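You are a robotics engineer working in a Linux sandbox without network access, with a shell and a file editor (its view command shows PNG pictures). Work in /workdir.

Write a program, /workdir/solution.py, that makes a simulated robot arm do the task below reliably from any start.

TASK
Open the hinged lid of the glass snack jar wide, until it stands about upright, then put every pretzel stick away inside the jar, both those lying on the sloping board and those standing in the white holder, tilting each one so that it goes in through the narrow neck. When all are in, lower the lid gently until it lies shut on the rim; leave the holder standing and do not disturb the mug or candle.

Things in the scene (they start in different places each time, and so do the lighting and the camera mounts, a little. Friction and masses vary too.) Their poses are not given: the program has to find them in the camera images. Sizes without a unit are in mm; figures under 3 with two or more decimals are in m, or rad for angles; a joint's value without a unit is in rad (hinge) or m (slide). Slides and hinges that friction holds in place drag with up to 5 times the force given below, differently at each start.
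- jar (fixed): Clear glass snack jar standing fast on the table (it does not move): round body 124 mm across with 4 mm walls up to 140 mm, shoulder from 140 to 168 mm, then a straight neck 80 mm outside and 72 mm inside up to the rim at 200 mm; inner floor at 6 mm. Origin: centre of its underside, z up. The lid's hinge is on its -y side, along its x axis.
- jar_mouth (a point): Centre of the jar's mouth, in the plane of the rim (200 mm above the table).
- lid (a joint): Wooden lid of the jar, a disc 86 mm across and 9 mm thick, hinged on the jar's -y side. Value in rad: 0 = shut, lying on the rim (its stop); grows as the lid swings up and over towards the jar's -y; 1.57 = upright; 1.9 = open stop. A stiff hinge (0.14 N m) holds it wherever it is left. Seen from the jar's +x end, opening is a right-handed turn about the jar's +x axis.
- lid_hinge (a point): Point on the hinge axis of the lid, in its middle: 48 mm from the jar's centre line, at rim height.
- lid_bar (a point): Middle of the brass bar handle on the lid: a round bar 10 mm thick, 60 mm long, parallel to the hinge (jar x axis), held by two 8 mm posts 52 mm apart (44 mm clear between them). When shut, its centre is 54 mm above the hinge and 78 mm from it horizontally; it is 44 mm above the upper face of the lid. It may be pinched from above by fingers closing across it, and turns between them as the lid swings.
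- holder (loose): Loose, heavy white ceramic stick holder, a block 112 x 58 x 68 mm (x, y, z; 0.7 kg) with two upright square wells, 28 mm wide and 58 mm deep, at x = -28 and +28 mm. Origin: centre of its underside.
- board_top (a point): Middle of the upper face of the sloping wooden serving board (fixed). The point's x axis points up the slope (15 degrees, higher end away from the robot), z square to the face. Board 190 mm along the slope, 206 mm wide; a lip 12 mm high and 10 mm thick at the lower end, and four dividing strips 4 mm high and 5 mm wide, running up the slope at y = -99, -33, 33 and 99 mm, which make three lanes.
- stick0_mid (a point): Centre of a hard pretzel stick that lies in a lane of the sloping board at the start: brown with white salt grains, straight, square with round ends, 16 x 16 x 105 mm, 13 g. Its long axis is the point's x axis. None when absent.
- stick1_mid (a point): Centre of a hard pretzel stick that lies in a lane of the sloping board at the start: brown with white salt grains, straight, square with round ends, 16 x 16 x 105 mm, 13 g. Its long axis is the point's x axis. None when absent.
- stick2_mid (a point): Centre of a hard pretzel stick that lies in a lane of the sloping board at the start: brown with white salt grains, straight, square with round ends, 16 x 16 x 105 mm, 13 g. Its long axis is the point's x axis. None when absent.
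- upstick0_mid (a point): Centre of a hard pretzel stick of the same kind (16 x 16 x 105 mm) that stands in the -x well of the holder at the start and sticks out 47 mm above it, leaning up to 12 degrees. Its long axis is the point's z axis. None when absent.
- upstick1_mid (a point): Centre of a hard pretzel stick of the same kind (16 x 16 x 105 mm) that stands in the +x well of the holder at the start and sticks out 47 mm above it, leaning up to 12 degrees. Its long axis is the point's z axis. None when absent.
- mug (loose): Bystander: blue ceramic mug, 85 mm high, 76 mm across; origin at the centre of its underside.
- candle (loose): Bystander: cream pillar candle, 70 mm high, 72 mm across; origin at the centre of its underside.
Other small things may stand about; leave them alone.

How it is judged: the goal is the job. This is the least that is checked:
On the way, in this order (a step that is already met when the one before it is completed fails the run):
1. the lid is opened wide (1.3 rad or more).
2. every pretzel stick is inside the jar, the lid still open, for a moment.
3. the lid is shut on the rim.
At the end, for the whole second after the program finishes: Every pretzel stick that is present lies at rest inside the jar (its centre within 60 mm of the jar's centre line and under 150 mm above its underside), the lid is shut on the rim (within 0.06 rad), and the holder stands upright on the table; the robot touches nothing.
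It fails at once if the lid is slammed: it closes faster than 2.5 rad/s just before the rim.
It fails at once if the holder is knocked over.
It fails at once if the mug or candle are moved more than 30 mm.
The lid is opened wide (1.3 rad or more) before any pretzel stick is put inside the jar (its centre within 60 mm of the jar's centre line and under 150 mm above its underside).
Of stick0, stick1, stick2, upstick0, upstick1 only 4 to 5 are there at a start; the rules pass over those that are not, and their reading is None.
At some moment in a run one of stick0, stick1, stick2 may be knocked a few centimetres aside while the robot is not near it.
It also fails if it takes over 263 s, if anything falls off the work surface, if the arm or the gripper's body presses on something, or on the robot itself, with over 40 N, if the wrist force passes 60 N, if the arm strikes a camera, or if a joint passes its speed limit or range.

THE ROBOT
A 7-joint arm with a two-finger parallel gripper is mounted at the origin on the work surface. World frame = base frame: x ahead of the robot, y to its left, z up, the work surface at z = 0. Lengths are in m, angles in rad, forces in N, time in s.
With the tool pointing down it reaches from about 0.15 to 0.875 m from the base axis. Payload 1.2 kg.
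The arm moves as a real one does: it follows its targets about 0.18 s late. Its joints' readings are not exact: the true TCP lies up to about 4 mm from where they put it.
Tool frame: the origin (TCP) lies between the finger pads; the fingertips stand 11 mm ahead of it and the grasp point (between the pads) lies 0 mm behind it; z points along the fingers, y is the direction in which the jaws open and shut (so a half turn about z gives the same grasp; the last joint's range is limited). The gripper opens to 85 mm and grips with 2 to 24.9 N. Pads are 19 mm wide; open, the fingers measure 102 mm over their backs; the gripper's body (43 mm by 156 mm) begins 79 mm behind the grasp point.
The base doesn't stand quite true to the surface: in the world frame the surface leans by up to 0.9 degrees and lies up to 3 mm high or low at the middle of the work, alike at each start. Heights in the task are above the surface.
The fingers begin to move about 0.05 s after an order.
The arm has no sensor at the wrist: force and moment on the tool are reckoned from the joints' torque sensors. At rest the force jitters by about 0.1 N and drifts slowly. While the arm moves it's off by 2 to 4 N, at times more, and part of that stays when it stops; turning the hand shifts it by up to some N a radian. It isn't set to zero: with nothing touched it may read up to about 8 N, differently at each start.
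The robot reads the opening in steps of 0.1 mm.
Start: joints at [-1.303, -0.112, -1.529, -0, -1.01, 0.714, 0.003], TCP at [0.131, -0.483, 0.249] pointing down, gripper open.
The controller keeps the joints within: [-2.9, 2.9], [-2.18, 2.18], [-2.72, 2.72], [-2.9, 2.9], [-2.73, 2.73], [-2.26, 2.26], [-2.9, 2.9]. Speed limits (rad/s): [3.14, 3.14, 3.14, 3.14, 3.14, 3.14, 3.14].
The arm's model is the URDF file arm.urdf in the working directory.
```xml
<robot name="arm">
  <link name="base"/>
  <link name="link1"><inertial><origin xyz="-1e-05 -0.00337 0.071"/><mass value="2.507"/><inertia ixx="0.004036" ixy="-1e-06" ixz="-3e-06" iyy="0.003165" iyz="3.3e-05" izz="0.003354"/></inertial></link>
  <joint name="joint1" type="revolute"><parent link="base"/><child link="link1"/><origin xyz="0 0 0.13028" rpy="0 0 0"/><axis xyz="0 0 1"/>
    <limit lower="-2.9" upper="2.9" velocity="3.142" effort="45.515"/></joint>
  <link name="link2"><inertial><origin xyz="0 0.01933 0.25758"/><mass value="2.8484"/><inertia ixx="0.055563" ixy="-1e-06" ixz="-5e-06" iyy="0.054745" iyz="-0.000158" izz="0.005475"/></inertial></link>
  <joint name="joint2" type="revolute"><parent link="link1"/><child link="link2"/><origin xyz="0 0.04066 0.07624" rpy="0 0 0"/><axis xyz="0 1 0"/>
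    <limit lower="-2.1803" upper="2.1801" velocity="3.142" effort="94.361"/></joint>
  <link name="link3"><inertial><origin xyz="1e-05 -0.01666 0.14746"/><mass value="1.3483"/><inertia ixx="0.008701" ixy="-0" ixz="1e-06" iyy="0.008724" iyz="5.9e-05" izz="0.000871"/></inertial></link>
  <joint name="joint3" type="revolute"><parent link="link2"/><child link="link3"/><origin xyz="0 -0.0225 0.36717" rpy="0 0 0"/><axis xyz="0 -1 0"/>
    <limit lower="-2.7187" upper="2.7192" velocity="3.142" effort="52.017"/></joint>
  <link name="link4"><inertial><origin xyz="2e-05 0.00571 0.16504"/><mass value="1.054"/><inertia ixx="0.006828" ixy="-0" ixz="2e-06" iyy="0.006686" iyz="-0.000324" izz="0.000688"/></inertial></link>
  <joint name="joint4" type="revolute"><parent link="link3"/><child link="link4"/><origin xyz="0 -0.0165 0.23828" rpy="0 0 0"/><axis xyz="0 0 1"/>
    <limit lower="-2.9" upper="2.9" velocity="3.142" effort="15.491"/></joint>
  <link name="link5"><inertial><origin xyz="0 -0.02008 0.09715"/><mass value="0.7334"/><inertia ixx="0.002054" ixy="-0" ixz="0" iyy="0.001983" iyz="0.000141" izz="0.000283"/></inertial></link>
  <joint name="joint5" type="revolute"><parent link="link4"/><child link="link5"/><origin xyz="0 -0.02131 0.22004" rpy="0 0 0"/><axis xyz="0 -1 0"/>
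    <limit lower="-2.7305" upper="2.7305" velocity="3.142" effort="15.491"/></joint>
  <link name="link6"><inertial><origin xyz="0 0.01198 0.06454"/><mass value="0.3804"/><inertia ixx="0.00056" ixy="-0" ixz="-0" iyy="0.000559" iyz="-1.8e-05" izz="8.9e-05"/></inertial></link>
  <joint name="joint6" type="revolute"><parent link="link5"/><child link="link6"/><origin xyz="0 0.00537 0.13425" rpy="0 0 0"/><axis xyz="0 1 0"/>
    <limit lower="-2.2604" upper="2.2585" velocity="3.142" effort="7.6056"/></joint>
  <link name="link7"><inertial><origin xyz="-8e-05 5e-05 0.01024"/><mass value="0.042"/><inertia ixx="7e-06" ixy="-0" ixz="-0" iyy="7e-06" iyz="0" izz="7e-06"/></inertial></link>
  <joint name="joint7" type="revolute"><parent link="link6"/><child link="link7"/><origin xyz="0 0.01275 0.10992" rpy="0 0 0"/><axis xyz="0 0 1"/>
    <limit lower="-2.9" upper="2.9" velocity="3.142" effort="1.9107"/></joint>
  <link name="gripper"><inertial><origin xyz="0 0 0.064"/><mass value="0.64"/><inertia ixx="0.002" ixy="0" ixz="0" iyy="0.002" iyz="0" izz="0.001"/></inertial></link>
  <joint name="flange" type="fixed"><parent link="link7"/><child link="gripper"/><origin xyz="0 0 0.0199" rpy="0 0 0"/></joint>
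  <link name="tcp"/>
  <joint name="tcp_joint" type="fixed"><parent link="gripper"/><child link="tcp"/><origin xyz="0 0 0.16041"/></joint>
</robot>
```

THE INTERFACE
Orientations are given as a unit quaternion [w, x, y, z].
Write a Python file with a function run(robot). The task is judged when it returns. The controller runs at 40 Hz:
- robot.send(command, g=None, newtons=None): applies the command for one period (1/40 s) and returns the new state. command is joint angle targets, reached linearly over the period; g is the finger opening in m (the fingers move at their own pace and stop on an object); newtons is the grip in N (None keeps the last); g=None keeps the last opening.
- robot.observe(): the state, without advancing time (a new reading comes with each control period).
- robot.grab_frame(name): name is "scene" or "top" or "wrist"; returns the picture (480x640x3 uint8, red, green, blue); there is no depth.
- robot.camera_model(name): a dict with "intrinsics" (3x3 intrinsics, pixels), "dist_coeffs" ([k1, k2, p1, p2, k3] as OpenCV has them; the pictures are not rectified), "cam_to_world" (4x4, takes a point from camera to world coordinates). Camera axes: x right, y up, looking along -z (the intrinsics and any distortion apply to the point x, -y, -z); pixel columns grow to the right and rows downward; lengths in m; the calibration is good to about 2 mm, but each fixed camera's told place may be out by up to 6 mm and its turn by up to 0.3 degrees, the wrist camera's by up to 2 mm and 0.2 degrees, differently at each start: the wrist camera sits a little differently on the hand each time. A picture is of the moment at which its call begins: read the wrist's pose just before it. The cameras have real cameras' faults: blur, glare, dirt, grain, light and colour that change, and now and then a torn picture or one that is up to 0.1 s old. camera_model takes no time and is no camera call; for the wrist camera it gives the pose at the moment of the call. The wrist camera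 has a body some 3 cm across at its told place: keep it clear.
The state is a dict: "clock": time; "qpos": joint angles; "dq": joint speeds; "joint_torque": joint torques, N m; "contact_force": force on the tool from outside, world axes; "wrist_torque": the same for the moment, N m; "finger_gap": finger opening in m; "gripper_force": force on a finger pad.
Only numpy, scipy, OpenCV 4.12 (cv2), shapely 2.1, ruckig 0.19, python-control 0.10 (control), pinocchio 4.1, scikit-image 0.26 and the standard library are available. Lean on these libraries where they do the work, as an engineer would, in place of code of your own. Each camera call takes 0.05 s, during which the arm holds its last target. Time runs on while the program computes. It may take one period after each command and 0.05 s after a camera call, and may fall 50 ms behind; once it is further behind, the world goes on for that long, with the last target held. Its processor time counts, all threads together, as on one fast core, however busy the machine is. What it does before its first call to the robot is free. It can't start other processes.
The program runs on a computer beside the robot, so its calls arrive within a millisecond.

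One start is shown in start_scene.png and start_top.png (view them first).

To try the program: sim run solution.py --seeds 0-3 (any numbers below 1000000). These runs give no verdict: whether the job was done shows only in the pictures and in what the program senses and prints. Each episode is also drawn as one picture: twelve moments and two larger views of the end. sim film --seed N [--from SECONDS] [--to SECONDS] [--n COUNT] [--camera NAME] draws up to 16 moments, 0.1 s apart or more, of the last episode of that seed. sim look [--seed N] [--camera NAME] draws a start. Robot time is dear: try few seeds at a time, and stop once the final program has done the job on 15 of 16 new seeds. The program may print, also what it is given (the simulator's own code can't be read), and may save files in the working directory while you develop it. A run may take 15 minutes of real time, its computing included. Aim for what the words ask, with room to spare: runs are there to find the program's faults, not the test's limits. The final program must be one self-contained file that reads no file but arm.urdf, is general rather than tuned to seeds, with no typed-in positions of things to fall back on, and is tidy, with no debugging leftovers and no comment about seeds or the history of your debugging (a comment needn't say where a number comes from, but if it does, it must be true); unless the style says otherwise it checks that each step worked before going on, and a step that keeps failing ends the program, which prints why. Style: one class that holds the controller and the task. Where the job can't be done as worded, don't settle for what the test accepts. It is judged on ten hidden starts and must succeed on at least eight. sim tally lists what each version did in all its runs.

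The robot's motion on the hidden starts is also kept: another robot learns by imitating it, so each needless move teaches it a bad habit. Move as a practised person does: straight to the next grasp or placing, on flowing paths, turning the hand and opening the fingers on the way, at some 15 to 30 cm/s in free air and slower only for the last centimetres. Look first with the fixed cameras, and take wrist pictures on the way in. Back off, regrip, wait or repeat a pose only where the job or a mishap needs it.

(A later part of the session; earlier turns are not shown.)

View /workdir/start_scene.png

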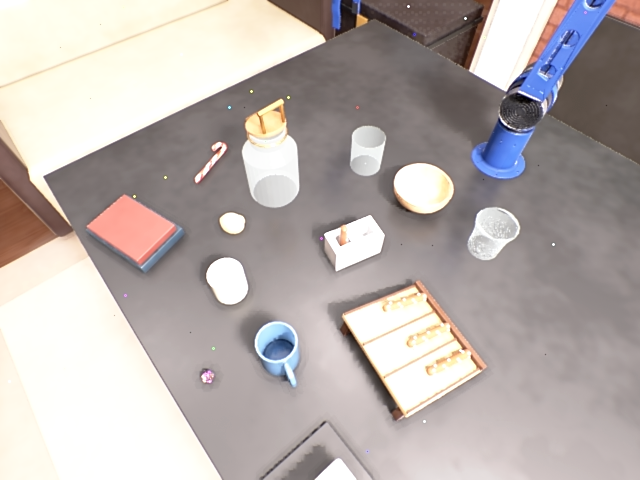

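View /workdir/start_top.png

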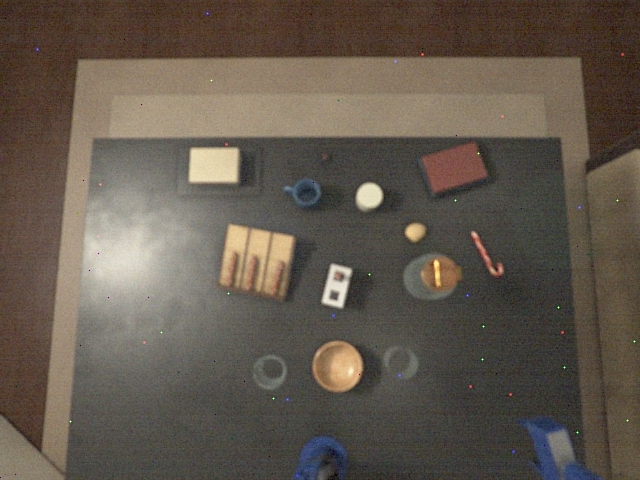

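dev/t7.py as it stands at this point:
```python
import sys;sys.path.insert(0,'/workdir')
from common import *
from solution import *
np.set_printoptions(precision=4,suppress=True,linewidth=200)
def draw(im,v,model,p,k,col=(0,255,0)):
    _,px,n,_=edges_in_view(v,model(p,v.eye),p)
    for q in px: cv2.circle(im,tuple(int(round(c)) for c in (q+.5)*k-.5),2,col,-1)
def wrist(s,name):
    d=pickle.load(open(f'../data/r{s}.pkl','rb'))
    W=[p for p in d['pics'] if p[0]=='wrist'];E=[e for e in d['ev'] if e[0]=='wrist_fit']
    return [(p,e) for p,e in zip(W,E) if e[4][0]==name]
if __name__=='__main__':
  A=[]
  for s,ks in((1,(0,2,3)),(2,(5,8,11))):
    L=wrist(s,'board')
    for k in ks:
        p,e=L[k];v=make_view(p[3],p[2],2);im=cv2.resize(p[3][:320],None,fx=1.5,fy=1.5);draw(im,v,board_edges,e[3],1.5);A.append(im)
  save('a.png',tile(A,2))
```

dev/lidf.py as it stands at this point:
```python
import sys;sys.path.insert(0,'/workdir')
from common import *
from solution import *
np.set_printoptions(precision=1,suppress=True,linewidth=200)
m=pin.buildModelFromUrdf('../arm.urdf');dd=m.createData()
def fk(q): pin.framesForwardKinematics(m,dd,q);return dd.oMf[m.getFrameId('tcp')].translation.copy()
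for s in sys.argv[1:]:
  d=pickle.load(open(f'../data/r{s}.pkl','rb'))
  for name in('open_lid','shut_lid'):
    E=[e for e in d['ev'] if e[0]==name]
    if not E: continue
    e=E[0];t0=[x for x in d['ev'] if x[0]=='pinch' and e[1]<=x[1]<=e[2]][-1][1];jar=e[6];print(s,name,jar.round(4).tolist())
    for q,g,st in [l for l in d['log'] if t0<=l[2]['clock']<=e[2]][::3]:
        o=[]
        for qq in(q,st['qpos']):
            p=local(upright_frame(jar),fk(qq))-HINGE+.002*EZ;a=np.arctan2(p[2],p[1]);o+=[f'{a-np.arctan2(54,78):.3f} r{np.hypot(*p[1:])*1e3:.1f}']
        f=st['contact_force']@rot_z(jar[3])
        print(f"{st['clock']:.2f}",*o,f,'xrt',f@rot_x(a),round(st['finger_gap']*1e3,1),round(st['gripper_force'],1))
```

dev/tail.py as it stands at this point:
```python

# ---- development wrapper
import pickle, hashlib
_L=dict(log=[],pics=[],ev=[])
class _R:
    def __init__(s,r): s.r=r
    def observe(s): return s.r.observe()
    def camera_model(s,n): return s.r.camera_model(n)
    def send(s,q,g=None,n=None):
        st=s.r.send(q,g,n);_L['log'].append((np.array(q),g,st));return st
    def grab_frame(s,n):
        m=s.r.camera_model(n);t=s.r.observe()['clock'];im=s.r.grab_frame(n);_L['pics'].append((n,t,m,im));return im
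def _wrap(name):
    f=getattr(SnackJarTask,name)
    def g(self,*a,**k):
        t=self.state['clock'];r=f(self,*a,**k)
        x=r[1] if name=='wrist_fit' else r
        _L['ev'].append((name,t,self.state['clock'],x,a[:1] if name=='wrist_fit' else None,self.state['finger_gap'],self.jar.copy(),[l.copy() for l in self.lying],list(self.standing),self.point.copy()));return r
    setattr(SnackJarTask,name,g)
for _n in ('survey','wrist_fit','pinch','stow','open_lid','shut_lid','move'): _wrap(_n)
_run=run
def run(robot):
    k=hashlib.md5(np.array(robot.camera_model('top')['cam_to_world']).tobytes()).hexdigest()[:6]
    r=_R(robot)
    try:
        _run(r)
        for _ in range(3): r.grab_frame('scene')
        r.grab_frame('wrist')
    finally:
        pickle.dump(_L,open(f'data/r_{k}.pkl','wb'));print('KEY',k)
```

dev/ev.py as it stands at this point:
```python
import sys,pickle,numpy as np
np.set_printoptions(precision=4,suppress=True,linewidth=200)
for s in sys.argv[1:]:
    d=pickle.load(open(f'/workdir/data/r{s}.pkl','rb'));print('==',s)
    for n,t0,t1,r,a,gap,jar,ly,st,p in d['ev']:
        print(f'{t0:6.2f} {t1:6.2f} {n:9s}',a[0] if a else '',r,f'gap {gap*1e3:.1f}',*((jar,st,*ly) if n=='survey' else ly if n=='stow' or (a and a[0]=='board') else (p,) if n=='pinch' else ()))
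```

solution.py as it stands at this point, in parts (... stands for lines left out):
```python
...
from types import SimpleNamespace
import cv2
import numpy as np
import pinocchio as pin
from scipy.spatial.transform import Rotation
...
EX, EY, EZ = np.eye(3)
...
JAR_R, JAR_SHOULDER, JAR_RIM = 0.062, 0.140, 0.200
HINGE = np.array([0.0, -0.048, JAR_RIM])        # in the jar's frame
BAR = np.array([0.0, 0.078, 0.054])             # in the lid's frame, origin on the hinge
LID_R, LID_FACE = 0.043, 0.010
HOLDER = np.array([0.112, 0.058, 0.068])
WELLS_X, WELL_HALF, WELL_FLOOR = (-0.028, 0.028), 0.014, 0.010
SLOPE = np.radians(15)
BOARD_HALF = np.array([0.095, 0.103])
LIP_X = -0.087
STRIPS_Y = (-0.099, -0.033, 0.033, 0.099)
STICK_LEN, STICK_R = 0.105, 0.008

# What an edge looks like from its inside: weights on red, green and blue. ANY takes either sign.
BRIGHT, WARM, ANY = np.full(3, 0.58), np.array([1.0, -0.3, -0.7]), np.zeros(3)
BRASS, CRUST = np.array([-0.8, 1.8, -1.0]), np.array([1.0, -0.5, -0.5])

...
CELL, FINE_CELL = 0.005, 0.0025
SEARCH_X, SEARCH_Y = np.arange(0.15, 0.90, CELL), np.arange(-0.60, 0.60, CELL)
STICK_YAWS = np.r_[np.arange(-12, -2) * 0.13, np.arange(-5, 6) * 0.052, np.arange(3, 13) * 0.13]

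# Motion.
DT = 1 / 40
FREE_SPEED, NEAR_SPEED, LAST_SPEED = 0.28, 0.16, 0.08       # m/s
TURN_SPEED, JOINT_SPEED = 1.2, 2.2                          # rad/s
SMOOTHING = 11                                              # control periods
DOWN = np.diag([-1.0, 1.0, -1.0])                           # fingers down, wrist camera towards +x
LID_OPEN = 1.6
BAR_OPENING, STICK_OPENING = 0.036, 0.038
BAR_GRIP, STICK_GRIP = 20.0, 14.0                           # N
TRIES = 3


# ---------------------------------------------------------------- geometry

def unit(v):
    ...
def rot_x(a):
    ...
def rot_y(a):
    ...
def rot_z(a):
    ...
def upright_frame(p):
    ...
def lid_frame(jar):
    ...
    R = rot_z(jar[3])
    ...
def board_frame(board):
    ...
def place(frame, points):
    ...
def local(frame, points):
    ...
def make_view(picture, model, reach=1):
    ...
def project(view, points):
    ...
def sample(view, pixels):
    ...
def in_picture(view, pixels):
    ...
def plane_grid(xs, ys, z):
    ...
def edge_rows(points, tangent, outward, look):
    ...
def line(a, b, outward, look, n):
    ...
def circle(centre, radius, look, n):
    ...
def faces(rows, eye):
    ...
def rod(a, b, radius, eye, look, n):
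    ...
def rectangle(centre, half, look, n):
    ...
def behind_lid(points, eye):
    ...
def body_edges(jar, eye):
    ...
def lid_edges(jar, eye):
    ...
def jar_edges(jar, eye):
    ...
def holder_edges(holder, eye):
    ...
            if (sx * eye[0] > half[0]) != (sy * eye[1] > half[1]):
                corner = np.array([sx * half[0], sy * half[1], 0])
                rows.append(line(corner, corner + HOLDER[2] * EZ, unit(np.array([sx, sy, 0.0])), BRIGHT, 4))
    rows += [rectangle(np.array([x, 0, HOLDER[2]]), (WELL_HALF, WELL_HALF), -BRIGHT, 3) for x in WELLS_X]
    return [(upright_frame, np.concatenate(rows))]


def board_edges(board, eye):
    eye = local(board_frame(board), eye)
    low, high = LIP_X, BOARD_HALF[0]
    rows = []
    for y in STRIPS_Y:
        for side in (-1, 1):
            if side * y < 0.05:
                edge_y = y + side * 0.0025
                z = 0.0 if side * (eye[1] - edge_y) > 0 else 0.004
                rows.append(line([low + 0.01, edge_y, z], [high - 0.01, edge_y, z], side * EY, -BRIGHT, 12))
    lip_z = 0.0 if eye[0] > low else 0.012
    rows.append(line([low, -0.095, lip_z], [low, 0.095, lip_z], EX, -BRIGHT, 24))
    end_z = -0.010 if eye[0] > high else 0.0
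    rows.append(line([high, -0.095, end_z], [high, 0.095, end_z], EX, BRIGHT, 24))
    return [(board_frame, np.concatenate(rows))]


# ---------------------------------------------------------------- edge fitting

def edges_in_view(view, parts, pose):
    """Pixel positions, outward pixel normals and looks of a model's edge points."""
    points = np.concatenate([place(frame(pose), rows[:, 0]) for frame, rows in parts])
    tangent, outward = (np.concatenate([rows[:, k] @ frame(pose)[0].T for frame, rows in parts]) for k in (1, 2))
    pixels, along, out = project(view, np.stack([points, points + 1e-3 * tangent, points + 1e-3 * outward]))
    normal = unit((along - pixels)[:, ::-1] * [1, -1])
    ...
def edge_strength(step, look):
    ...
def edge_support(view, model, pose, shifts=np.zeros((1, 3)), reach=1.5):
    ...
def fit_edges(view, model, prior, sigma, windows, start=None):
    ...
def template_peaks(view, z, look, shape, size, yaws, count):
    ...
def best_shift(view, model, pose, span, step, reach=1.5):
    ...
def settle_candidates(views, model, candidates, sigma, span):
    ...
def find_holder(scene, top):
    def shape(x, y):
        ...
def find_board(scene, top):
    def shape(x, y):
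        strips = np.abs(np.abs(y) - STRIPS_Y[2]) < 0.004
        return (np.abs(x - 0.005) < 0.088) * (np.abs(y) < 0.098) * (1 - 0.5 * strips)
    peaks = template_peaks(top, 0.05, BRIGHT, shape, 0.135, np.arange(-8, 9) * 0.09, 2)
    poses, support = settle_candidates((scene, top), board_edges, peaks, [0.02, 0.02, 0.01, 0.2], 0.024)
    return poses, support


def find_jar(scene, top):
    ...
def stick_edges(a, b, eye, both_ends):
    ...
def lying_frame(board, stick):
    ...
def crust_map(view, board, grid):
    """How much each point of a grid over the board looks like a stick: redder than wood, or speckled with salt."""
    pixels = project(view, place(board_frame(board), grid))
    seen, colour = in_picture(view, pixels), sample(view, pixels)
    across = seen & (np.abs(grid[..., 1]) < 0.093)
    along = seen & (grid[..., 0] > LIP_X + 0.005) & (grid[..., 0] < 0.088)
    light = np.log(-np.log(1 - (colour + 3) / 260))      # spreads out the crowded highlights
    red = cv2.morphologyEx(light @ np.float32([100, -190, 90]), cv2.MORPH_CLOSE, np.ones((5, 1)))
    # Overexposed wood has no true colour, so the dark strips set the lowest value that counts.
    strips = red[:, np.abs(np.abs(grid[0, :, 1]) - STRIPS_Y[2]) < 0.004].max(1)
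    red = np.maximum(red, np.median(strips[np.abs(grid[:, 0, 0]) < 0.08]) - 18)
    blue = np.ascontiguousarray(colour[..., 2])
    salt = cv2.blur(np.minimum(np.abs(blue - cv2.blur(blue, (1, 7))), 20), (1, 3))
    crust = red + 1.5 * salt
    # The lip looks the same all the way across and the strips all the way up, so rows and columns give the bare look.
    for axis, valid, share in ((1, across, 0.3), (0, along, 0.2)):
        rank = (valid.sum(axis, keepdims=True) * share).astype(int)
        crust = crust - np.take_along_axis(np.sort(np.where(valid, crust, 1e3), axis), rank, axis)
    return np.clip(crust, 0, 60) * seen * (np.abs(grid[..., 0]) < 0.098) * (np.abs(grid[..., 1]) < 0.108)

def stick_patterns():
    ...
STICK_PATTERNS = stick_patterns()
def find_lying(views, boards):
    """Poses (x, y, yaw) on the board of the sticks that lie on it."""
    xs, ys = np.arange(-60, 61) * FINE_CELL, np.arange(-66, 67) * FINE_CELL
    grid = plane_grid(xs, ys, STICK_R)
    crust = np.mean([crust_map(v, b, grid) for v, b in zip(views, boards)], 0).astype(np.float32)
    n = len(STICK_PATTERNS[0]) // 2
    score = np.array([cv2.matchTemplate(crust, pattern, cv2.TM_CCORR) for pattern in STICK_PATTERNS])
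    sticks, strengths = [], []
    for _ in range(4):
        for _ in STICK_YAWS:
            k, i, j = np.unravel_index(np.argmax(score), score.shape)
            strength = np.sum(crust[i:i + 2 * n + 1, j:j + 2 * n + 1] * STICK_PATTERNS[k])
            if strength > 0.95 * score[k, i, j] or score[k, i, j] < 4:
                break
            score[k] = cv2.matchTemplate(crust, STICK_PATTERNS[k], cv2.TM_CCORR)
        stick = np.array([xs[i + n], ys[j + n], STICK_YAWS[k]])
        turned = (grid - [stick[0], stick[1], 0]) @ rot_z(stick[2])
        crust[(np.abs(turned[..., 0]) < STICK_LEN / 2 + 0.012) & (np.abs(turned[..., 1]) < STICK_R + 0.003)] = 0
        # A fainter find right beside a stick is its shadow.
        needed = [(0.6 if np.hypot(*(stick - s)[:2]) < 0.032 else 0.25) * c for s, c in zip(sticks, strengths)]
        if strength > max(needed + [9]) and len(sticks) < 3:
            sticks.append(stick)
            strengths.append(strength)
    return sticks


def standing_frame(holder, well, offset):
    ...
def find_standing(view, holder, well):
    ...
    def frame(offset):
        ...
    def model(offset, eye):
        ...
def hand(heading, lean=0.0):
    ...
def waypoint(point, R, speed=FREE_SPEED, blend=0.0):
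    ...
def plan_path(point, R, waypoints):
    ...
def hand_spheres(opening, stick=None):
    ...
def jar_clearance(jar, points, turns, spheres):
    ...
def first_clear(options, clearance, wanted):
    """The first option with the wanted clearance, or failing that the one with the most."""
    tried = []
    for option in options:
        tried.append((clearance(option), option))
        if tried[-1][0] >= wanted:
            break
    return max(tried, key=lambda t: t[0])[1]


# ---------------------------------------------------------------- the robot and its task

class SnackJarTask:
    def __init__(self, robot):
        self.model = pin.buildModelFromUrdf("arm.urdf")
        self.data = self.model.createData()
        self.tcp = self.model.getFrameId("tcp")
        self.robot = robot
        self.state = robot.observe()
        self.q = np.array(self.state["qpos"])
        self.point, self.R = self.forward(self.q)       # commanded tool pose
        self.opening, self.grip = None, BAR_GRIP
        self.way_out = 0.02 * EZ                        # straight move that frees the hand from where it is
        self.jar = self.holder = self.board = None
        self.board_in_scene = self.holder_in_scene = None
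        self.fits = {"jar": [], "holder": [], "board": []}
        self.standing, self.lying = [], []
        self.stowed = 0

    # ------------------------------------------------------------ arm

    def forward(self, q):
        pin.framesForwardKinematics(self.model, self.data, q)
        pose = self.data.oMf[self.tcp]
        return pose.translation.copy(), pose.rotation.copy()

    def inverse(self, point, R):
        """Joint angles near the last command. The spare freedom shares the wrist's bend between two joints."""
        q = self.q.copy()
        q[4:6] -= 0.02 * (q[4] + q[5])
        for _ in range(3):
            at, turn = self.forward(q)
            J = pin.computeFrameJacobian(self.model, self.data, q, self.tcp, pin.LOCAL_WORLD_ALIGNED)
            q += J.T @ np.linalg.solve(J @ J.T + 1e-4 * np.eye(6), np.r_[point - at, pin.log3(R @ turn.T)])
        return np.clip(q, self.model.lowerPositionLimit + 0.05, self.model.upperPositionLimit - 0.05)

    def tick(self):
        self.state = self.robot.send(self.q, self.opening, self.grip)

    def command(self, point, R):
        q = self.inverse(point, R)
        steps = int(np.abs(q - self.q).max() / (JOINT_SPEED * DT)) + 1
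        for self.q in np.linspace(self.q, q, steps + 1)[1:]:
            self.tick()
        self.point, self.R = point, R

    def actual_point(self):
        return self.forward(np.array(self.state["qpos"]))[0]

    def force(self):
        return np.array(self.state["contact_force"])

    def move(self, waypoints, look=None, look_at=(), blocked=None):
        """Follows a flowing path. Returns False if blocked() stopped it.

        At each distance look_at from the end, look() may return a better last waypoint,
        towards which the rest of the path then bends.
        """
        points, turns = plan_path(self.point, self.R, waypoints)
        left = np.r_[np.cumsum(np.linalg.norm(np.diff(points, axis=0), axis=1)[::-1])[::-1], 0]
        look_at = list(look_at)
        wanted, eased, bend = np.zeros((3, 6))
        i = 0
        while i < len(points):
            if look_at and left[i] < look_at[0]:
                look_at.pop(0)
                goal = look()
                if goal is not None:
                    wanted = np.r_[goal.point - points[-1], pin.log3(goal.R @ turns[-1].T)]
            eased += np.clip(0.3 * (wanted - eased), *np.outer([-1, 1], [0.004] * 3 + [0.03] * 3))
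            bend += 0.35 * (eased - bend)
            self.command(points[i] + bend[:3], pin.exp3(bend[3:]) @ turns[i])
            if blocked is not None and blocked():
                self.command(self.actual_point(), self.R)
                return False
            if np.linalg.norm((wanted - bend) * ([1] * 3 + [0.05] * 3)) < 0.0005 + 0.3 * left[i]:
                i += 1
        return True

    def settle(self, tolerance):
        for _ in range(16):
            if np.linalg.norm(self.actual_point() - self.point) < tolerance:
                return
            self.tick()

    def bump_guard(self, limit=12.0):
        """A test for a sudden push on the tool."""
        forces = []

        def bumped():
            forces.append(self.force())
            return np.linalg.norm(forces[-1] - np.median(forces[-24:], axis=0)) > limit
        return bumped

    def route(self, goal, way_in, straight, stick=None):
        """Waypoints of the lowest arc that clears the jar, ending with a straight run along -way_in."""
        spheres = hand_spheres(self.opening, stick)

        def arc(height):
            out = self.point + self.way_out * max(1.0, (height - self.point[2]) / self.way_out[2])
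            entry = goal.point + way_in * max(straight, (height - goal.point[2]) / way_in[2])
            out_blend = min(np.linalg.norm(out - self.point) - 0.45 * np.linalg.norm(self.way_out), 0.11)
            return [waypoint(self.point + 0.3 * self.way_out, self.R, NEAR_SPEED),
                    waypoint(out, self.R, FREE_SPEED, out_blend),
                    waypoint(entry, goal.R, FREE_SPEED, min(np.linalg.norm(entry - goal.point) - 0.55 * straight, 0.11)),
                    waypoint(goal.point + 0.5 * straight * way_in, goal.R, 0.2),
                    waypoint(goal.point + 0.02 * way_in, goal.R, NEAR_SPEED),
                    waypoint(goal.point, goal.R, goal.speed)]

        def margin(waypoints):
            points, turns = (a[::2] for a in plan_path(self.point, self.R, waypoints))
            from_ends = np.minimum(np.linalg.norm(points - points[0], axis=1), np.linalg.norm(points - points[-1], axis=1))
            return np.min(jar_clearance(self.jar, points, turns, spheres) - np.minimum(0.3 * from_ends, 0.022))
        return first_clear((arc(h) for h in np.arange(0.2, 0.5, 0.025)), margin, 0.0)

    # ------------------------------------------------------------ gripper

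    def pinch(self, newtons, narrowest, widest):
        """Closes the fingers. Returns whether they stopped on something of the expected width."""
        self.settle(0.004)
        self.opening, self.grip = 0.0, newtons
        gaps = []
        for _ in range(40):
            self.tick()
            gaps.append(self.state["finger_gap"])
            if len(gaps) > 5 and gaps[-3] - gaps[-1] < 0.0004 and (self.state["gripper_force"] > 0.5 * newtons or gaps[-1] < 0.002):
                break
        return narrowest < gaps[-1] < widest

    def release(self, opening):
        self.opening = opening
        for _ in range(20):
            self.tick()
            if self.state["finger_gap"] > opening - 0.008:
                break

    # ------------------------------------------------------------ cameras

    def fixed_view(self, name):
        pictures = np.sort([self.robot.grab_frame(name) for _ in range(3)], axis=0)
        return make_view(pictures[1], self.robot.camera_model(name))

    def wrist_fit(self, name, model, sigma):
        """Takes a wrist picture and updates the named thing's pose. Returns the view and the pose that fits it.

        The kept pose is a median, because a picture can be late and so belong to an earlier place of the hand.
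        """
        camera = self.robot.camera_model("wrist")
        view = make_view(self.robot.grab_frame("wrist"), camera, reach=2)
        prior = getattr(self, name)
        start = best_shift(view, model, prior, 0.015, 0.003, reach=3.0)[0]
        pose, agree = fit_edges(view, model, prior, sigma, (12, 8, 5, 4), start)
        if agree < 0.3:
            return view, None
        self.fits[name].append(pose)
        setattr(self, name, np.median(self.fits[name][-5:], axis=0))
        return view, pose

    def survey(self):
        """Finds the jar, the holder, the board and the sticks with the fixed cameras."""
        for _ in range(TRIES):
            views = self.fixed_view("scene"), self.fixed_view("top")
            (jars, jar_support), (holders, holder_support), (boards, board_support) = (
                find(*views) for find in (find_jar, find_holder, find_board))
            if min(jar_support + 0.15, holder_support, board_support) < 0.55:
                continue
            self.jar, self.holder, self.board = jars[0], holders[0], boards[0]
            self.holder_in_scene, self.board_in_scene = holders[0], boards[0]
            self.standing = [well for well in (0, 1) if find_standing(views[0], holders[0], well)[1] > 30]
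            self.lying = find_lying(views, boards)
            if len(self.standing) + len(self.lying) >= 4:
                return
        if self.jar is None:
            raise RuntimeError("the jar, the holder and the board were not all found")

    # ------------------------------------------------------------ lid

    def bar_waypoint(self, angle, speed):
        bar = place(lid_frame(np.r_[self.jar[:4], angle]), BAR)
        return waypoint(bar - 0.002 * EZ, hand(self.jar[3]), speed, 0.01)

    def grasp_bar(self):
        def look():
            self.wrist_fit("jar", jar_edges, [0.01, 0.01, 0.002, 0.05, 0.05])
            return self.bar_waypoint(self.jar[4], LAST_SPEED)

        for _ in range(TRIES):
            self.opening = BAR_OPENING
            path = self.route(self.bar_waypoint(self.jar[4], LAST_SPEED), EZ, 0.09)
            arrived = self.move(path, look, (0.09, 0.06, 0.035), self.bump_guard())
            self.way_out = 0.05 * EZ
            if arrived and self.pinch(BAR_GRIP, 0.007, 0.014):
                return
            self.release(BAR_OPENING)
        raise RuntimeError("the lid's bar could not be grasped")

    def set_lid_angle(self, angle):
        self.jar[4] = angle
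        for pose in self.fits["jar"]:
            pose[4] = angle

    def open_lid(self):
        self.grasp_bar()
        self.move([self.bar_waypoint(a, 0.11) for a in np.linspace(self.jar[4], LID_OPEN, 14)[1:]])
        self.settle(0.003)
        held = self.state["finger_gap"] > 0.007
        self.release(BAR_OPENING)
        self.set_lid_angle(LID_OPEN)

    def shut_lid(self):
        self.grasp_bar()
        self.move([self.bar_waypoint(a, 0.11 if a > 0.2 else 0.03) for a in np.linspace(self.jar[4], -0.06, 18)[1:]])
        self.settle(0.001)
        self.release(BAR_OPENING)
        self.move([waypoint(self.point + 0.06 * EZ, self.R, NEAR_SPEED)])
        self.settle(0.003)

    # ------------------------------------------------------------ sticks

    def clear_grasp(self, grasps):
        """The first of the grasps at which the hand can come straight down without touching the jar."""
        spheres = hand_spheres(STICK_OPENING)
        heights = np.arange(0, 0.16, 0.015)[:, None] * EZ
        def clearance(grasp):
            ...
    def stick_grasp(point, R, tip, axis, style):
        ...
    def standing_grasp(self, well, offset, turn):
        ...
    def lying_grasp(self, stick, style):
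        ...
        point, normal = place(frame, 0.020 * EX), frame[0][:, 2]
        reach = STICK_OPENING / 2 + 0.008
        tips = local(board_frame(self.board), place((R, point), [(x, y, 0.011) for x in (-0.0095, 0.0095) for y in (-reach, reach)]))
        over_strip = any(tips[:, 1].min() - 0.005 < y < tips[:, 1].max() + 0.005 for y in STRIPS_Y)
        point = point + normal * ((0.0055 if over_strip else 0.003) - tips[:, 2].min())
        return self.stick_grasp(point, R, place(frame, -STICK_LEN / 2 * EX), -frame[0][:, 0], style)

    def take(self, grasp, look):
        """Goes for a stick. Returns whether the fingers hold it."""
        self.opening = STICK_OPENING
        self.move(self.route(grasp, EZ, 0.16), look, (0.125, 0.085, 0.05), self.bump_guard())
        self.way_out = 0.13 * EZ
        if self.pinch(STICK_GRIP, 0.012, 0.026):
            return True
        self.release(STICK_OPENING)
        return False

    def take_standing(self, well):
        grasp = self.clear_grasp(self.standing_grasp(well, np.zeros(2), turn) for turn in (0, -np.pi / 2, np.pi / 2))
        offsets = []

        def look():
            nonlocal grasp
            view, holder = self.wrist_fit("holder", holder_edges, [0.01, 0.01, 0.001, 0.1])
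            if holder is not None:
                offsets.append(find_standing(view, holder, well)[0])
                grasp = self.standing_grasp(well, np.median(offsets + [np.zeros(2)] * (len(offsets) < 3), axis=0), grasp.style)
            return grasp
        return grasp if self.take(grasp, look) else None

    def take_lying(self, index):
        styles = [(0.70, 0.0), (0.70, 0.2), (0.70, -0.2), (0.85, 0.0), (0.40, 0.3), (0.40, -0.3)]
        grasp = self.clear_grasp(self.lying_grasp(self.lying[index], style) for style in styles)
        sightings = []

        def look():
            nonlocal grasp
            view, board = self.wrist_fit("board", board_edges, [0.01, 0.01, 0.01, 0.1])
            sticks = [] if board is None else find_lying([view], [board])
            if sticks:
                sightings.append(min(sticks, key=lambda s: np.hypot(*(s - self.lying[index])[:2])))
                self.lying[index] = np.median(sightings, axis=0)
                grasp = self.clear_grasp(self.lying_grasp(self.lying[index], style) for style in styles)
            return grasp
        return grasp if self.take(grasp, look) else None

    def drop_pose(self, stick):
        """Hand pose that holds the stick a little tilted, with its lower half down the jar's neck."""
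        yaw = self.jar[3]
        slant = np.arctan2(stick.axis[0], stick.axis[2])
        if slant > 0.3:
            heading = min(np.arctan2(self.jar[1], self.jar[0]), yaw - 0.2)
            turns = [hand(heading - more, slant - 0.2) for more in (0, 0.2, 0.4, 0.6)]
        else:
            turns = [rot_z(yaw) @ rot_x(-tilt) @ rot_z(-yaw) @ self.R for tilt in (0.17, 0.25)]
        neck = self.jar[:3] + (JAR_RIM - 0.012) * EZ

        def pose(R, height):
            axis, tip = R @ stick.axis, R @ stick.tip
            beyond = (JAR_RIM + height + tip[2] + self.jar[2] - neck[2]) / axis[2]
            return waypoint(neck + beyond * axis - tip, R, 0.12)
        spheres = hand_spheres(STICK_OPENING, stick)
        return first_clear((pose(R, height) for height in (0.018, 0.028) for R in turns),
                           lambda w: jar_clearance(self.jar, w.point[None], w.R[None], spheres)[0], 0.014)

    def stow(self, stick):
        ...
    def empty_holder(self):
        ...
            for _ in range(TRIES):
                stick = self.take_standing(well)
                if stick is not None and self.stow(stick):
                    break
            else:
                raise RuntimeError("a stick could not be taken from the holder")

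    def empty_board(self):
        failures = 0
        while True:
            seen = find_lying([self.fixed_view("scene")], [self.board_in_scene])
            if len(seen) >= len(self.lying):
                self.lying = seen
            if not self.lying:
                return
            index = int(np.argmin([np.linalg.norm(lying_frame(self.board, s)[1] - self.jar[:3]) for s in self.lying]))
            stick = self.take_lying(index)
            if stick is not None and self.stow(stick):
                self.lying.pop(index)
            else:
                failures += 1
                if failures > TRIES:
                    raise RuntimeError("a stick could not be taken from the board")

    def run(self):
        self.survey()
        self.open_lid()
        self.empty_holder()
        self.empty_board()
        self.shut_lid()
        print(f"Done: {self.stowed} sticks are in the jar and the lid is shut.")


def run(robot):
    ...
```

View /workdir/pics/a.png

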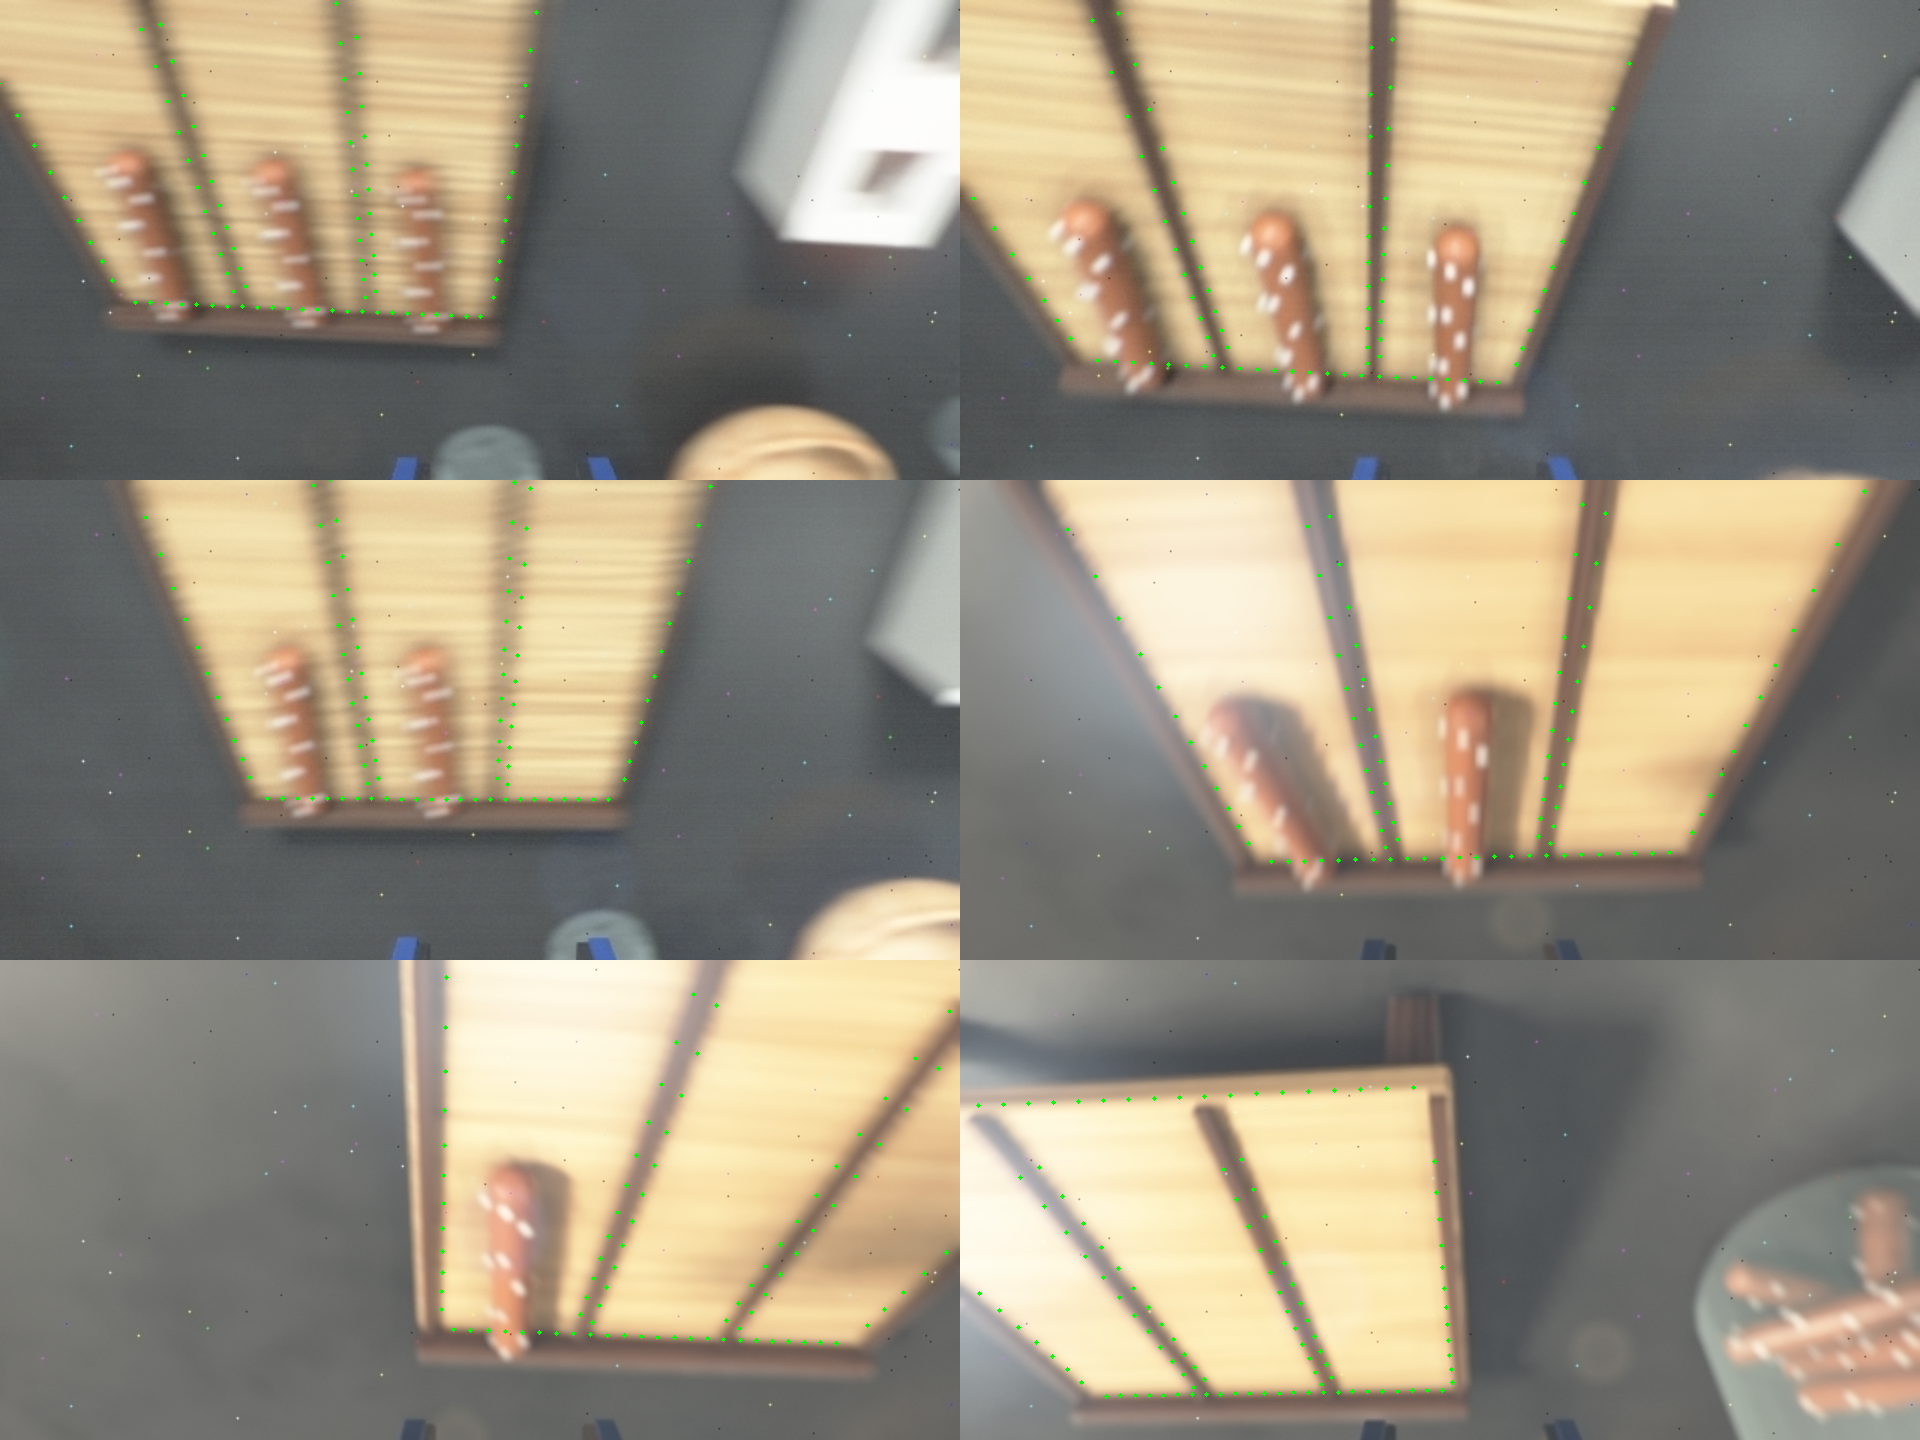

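```bash
cd /workdir; python - <<'E'
s=open('solution.py').read()
def rep(a,b,new):
    global s
    i=s.index(a);j=s.index(b,i);s=s[:i]+new+s[j:]
def sub(a,b):
    global s
    assert a in s,a
    s=s.replace(a,b)
rep('def board_edges','# ---------------------------------------------------------------- edge fitting','''def board_edges(board, eye):
    """The board's pose is (x, y, z, yaw) and how far shadow and blur widen the strips towards -y and +y."""
    eye = local(board_frame(board), eye)
    lip_z = 0.0 if eye[0] > LIP_X else 0.012
    end_z = -0.010 if eye[0] > BOARD_END else 0.0
    parts = [(board_frame, np.concatenate([line([LIP_X, -0.095, lip_z], [LIP_X, 0.095, lip_z], EX, -BRIGHT, 24),
                                           line([BOARD_END, -0.095, end_z], [BOARD_END, 0.095, end_z], EX, BRIGHT, 24)]))]
    for side, widening, strips in ((-1, 4, STRIPS_Y[1:]), (1, 5, STRIPS_Y[:-1])):
        def frame(pose, side=side, widening=widening):
            R, origin = board_frame(pose)
            return R, origin + side * pose[widening] * R[:, 1]
        rows = []
        for y in np.add(strips, side * 0.0025):
            z = 0.0 if side * (eye[1] - y) > 0 else 0.004
            rows.append(line([LIP_X + 0.01, y, z], [BOARD_END - 0.01, y, z], side * EY, -BRIGHT, 14))
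        parts.append((frame, np.concatenate(rows)))
    return parts


''')
sub("BOARD_HALF = np.array([0.095, 0.103])\nLIP_X = -0.087\n","LIP_X, BOARD_END = -0.087, 0.095                # along the board, from its middle\n")
sub("board_edges, peaks, [0.02, 0.02, 0.01, 0.2], 0.024)","board_edges, [np.r_[p, 0, 0] for p in peaks],\n                                       [0.02, 0.02, 0.01, 0.2, 1e-4, 1e-4], 0.024)")
sub('board_edges, [0.01, 0.01, 0.01, 0.1])','board_edges, [0.01, 0.01, 0.01, 0.1, 0.001, 0.001])')
sub("prior = getattr(self, name)\n","prior = getattr(self, name).copy()\n")
sub("    crust = red + 1.5 * salt\n","    clear_of_strips = np.abs(grid[..., 1, None] - STRIPS_Y).min(-1) > 0.008\n    crust = red + 1.5 * salt * clear_of_strips\n")
sub('''"""Poses (x, y, yaw) on the board of the sticks that lie on it."""''','''"""Poses (x, y, yaw) on the board of the sticks that lie on it, clearest first, and how clearly each shows."""''')
sub("and len(sticks) < 3:","and abs(stick[1]) < 0.094 and len(sticks) < 3:")
sub("    return sticks\n","    return sticks, strengths\n")
sub("self.lying = find_lying(views, boards)","self.lying = find_lying(views, boards)[0]")
sub("LID_OPEN = 1.6\n","LID_OPEN = 1.58\n")
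rep("    def set_lid_angle","    # ------------------------------------------------------------ sticks",'''    def lid_angle(self):
        """The lid's angle, from where the hand that holds its bar really is."""
        bar = local(upright_frame(self.jar), self.actual_point() + BAR_DEPTH * EZ) - HINGE
        return np.arctan2(bar[2], bar[1]) - np.arctan2(BAR[2], BAR[1])

    def swing_lid(self, sense, rate_for, done):
        """Leads the held bar round the hinge until done(), then lets go. Returns whether done() was met.

        The arm gives under the hinge's drag, so the command runs ahead of the lid as far as it has to.
        """
        lead, rate, finished = self.jar[4], 0.0, False
        while not finished and abs(lead - self.lid_angle()) < 0.55 and self.state["finger_gap"] > 0.007:
            rate += np.clip(rate_for(self.lid_angle()) - rate, -5 * DT, 5 * DT)
            lead += sense * rate * DT
            goal = self.bar_waypoint(lead)
            self.command(goal.point, goal.R)
            finished = done()
        self.jar[4] = self.lid_angle()
        for pose in self.fits["jar"]:
            pose[4] = self.jar[4]
        for point in np.linspace(self.point, self.actual_point(), 5)[1:]:
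            self.command(point, self.R)
        self.release(BAR_OPENING)
        return finished

    def open_lid(self):
        for _ in range(TRIES):
            self.grasp_bar()
            if self.swing_lid(1, lambda angle: np.clip(3.0 * (LID_OPEN - angle), 0.35, 1.3),
                              lambda: self.lid_angle() > LID_OPEN - 0.03):
                return
        raise RuntimeError("the lid could not be opened")

    def shut_lid(self):
        history = []

        def on_rim():
            """The lid has stopped near the rim, and resists more than its hinge did on the way."""
            angle = self.lid_angle()
            arm = self.actual_point() - lid_frame(self.jar)[1]
            history.append((angle, self.force() @ unit(np.cross(rot_z(self.jar[3])[:, 0], arm))))
            drag = [push for a, push in history if 0.12 < a < 0.6] or [history[0][1]]
            stalled = len(history) > 8 and history[-9][0] - angle < 0.012
            return angle < 0.11 and stalled and history[-1][1] > np.median(drag) + 4.0

        for _ in range(TRIES):
            self.grasp_bar()
            history.clear()
            if self.swing_lid(-1, lambda angle: np.clip(2.6 * (angle - 0.03), 0.3, 1.3), on_rim):
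                self.move([waypoint(self.point + 0.06 * EZ, self.R, NEAR_SPEED)])
                self.settle(0.004)
                return
        raise RuntimeError("the lid would not come down on the rim")

''')
rep("    def bar_waypoint","    def grasp_bar",'''    def bar_waypoint(self, angle):
        bar = place(lid_frame(np.r_[self.jar[:4], angle]), BAR)
        return waypoint(bar - BAR_DEPTH * EZ, hand(self.jar[3]), LAST_SPEED)

''')
sub("self.bar_waypoint(self.jar[4], LAST_SPEED)","self.bar_waypoint(self.jar[4])")
sub("BAR_OPENING, STICK","BAR_DEPTH = 0.002                                           # of the bar behind the tool's centre point\nBAR_OPENING, STICK")
rep("    def take(self","    def take_standing",'''    def take(self, grasp, look, gone=lambda: False):
        """Goes for a stick, unless it turns out to be gone(). Returns whether the fingers hold it."""
        self.opening = STICK_OPENING
        bumped = self.bump_guard()
        self.move(self.route(grasp, EZ, 0.16), look, (0.10, 0.07, 0.045), lambda: gone() or bumped())
        self.way_out = 0.13 * EZ
        if gone() or np.linalg.norm(self.point - grasp.point) > 0.06:
            self.way_out = 0.04 * EZ
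            return False
        if self.pinch(STICK_GRIP, 0.012, 0.026):
            return True
        self.release(STICK_OPENING)
        return False

''')
rep("    def take_lying","    def drop_pose",'''    def take_lying(self):
        """Goes for the first stick in self.lying, and corrects that list by what the wrist camera sees."""
        styles = [(0.70, 0.0), (0.70, 0.2), (0.70, -0.2), (0.85, 0.0), (0.40, 0.3), (0.40, -0.3)]
        expected = self.lying[0]
        grasp = self.clear_grasp(self.lying_grasp(expected, style) for style in styles)
        sightings, misses = [], []

        def look():
            nonlocal grasp
            view, board = self.wrist_fit("board", board_edges, [0.01, 0.01, 0.01, 0.1, 0.001, 0.001])
            if board is None:
                return None
            sticks = find_lying([view], [board])[0]
            near = [s for s in sticks if np.hypot(*(s - expected)[:2]) < 0.045]
            if near:
                sightings.append(near[0])
                self.lying[0] = np.median(sightings, axis=0)
            else:
                misses.append(sticks)
            grasp = self.clear_grasp(self.lying_grasp(self.lying[0], style) for style in styles)
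            return grasp

        def gone():
            return len(misses) > 1 and not sightings
        if self.take(grasp, look, gone):
            return grasp
        if gone():
            self.lying = misses[-1]
        return None

''')
rep("    def empty_board","    def run(self)",'''    def review_board(self):
        """With the hand at the jar, updates the lying sticks, one of which may have been knocked aside."""
        sticks, strengths = find_lying([self.fixed_view("scene")], [self.board_in_scene])
        sticks = [s for i, s in enumerate(sticks) if i < len(self.lying) or strengths[i] > 22]
        if len(sticks) >= len(self.lying):
            self.lying = sticks
        self.lying.sort(key=lambda s: np.linalg.norm(lying_frame(self.board, s)[1] - self.jar[:3]))

    def empty_board(self):
        failures = 0
        self.review_board()
        while self.lying:
            stick = self.take_lying()
            if stick is not None and self.stow(stick):
                self.lying.pop(0)
                self.review_board()
            else:
                failures += 1
                if failures > TRIES:
                    raise RuntimeError("a stick could not be taken from the board")

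''')
open('solution.py','w').write(s)
E
cd dev; sed -i "s/x=r\[1\] if name=='wrist_fit' else r/x=r[1] if name=='wrist_fit' else r;x=x.copy() if isinstance(x,np.ndarray) else x/; s/'shut_lid','move'/'shut_lid','swing_lid','review_board'/" tail.py; sed -i "s/ly if n=='stow' or/(jar,) if n=='swing_lid' else ly if n=='review_board' or/" ev.py
cat > t8.py <<'E'
from t7 import *
for s in (1,2):
    d=pickle.load(open(f'../data/r{s}.pkl','rb'))
    S=[p for p in d['pics'] if p[0]=='scene'];T=[p for p in d['pics'] if p[0]=='top']
    mk=lambda L:make_view(np.sort([p[3] for p in L],0)[1],L[0][2])
    b=find_board(mk(S[:3]),mk(T))[0][0]
    for k in range(0,len(S),3): x=find_lying([mk(S[k:k+3])],[b]);print(s,S[k][1],*x[0],np.round(x[1]))
    for p,e in wrist(s,'board')[:12]:
        v=make_view(p[3],p[2],2);st=best_shift(v,board_edges,b,.015,.003,3.)[0]
        q,a=fit_edges(v,board_edges,b,[0.01, 0.01, 0.01, 0.1, 0.001, 0.001],(12,8,5,4),st);x=find_lying([v],[q]);print(e[3],q,round(a,2),*x[0],np.round(x[1]))
E
python t8.py
```

```text
1 0.0 [-0.03   -0.0025  0.052 ] [-0.0325  0.0625 -0.104 ] [-0.0275 -0.0625  0.104 ] [46. 44. 42.]
1 18.075 [-0.03   -0.0025  0.052 ] [-0.0275 -0.0625  0.104 ] [-0.0325  0.0625 -0.104 ] [46. 44. 41.]
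1 25.0833 [-0.03    0.0625 -0.104 ] [-0.03   -0.0025  0.052 ] [45. 44.]
1 32.5833 [-0.03    0.0625 -0.104 ] [44.]
1 40.4333 []
1 47.6833 []
[ 0.502   0.2347  0.0502 -0.0897] [ 0.5016  0.2351  0.0497 -0.0929  0.0005  0.0005] 0.67 [-0.0325  0.0625 -0.052 ] [-0.0325  0.      0.052 ] [-0.03  -0.06   0.104] [36. 35. 32.]
[ 0.4968  0.2379  0.0426 -0.0953] [ 0.4968  0.2378  0.0426 -0.0955  0.0001  0.0001] 0.89 [-0.0275 -0.0625  0.104 ] [-0.0275  0.0625 -0.104 ] [-0.0275  0.      0.052 ] [37. 36. 34.]
[ 0.4962  0.2377  0.0419 -0.0983] [ 0.4962  0.2376  0.0419 -0.0992  0.      0.    ] 0.86 [-0.0275 -0.0625  0.104 ] [-0.0275  0.      0.052 ] [-0.03   0.065 -0.104] [42. 41. 40.]
[ 0.5027  0.235   0.0505 -0.0928] [ 0.5034  0.2361  0.0512 -0.0955  0.0014  0.0014] 0.71 [-0.03   0.06  -0.052] [-0.03   0.     0.052] [41. 39.]
[ 0.4971  0.2378  0.0421 -0.0957] [ 0.4967  0.2378  0.0416 -0.0961 -0.0002 -0.0002] 0.91 [-0.03   -0.0025  0.052 ] [-0.03    0.0625 -0.104 ] [36. 36.]
[ 0.4966  0.2376  0.0417 -0.0965] [ 0.4962  0.2376  0.0413 -0.0964 -0.0002 -0.0002] 0.86 [-0.0275 -0.0025  0.052 ] [-0.0275  0.0625 -0.104 ] [36. 36.]
[ 0.5033  0.2362  0.05   -0.094 ] [ 0.5052  0.2375  0.0523 -0.0992  0.0019  0.0019] 0.66 [-0.03   0.06  -0.052] [39.]
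[ 0.4973  0.2377  0.0412 -0.097 ] [ 0.4965  0.2377  0.0403 -0.0957 -0.0003 -0.0003] 0.93 [-0.03    0.0625 -0.104 ] [40.]
[ 0.4974  0.2375  0.0415 -0.0961] [ 0.4967  0.2375  0.0408 -0.0956 -0.0002 -0.0002] 0.91 [-0.0275  0.0625 -0.104 ] [37.]
2 0.0 [-0.03   0.    -0.052] [-0.03   0.07   0.104] [-0.03  -0.06  -0.052] [43. 43. 38.]
2 19.8583 [-0.03    0.0675  0.052 ] [-0.0275 -0.0025 -0.052 ] [-0.03  -0.06  -0.052] [38. 37. 37.]
2 25.3083 [-0.0275 -0.0025 -0.052 ] [-0.0275  0.0675  0.052 ] [37. 36.]
2 31.4833 [-0.0225  0.07    0.052 ] [35.]
2 38.3083 []
2 41.7833 [ 0.025  -0.0575  0.052 ] [30.]
2 44.8833 [-0.045 -0.055  0.104] [32.]
2 48.1083 [ 0.05  -0.045  0.104] [29.]
2 51.1833 [-0.0275 -0.045   0.104 ] [28.]
[ 0.547   0.2227  0.0437 -0.0289] [ 0.5468  0.2228  0.0433 -0.0304 -0.0003 -0.0004] 0.78 [-0.03   0.    -0.052] [-0.03   -0.0575 -0.052 ] [-0.0325  0.0725  0.104 ] [39. 38. 34.]
[ 0.5435  0.2241  0.0395 -0.0374] [ 0.5463  0.2227  0.0429 -0.0328  0.0015  0.0015] 0.89 [-0.03   -0.0575 -0.052 ] [-0.03    0.0025 -0.052 ] [-0.0325  0.0725  0.104 ] [47. 40. 33.]
[ 0.5439  0.224   0.0403 -0.0347] [ 0.5467  0.2228  0.0432 -0.0327  0.0014  0.0013] 0.87 [-0.03   -0.0575 -0.052 ] [-0.03    0.0025 -0.052 ] [-0.035   0.0725  0.156 ] [46. 38. 27.]
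[ 0.5428  0.2242  0.0391 -0.0352] [ 0.5429  0.2241  0.0394 -0.0358  0.0002  0.0001] 0.91 [-0.03    0.0025 -0.052 ] [-0.0325  0.0725  0.104 ] [38. 31.]
[ 0.5464  0.2226  0.0426 -0.0375] [ 0.5461  0.2227  0.0422 -0.037  -0.0001 -0.0002] 0.85 [-0.0275  0.     -0.052 ] [-0.03    0.0725  0.104 ] [43. 37.]
[ 0.5416  0.2234  0.0387 -0.031 ] [ 0.5449  0.2229  0.042  -0.0318  0.0013  0.0012] 0.88 [-0.0275  0.     -0.052 ] [-0.03    0.0725  0.104 ] [39. 31.]
[ 0.5433  0.2236  0.0405 -0.0345] [ 0.5433  0.2236  0.0405 -0.035  -0.     -0.0001] 0.88 [-0.0325  0.0725  0.104 ] [31.]
[ 0.5439  0.2225  0.0391 -0.0323] [ 0.5439  0.2224  0.039  -0.0337 -0.0001 -0.0001] 0.91 [-0.025   0.0725  0.104 ] [44.]
[ 0.5406  0.2213  0.0362 -0.0363] [ 0.5408  0.2216  0.0364 -0.0353  0.0003  0.0002] 0.87 [-0.025  0.07   0.104] [47.]
[ 0.5429  0.2244  0.0391 -0.0358] [ 0.543   0.2242  0.0395 -0.0359  0.0002  0.0002] 0.96 []
[ 0.5394  0.2255  0.0369 -0.039 ] [ 0.5456  0.2231  0.0423 -0.0356  0.0012  0.0012] 0.97 []
[ 0.5386  0.2253  0.0375 -0.0408] [ 0.5387  0.2251  0.0377 -0.0399  0.0001  0.0001] 0.83 []
```

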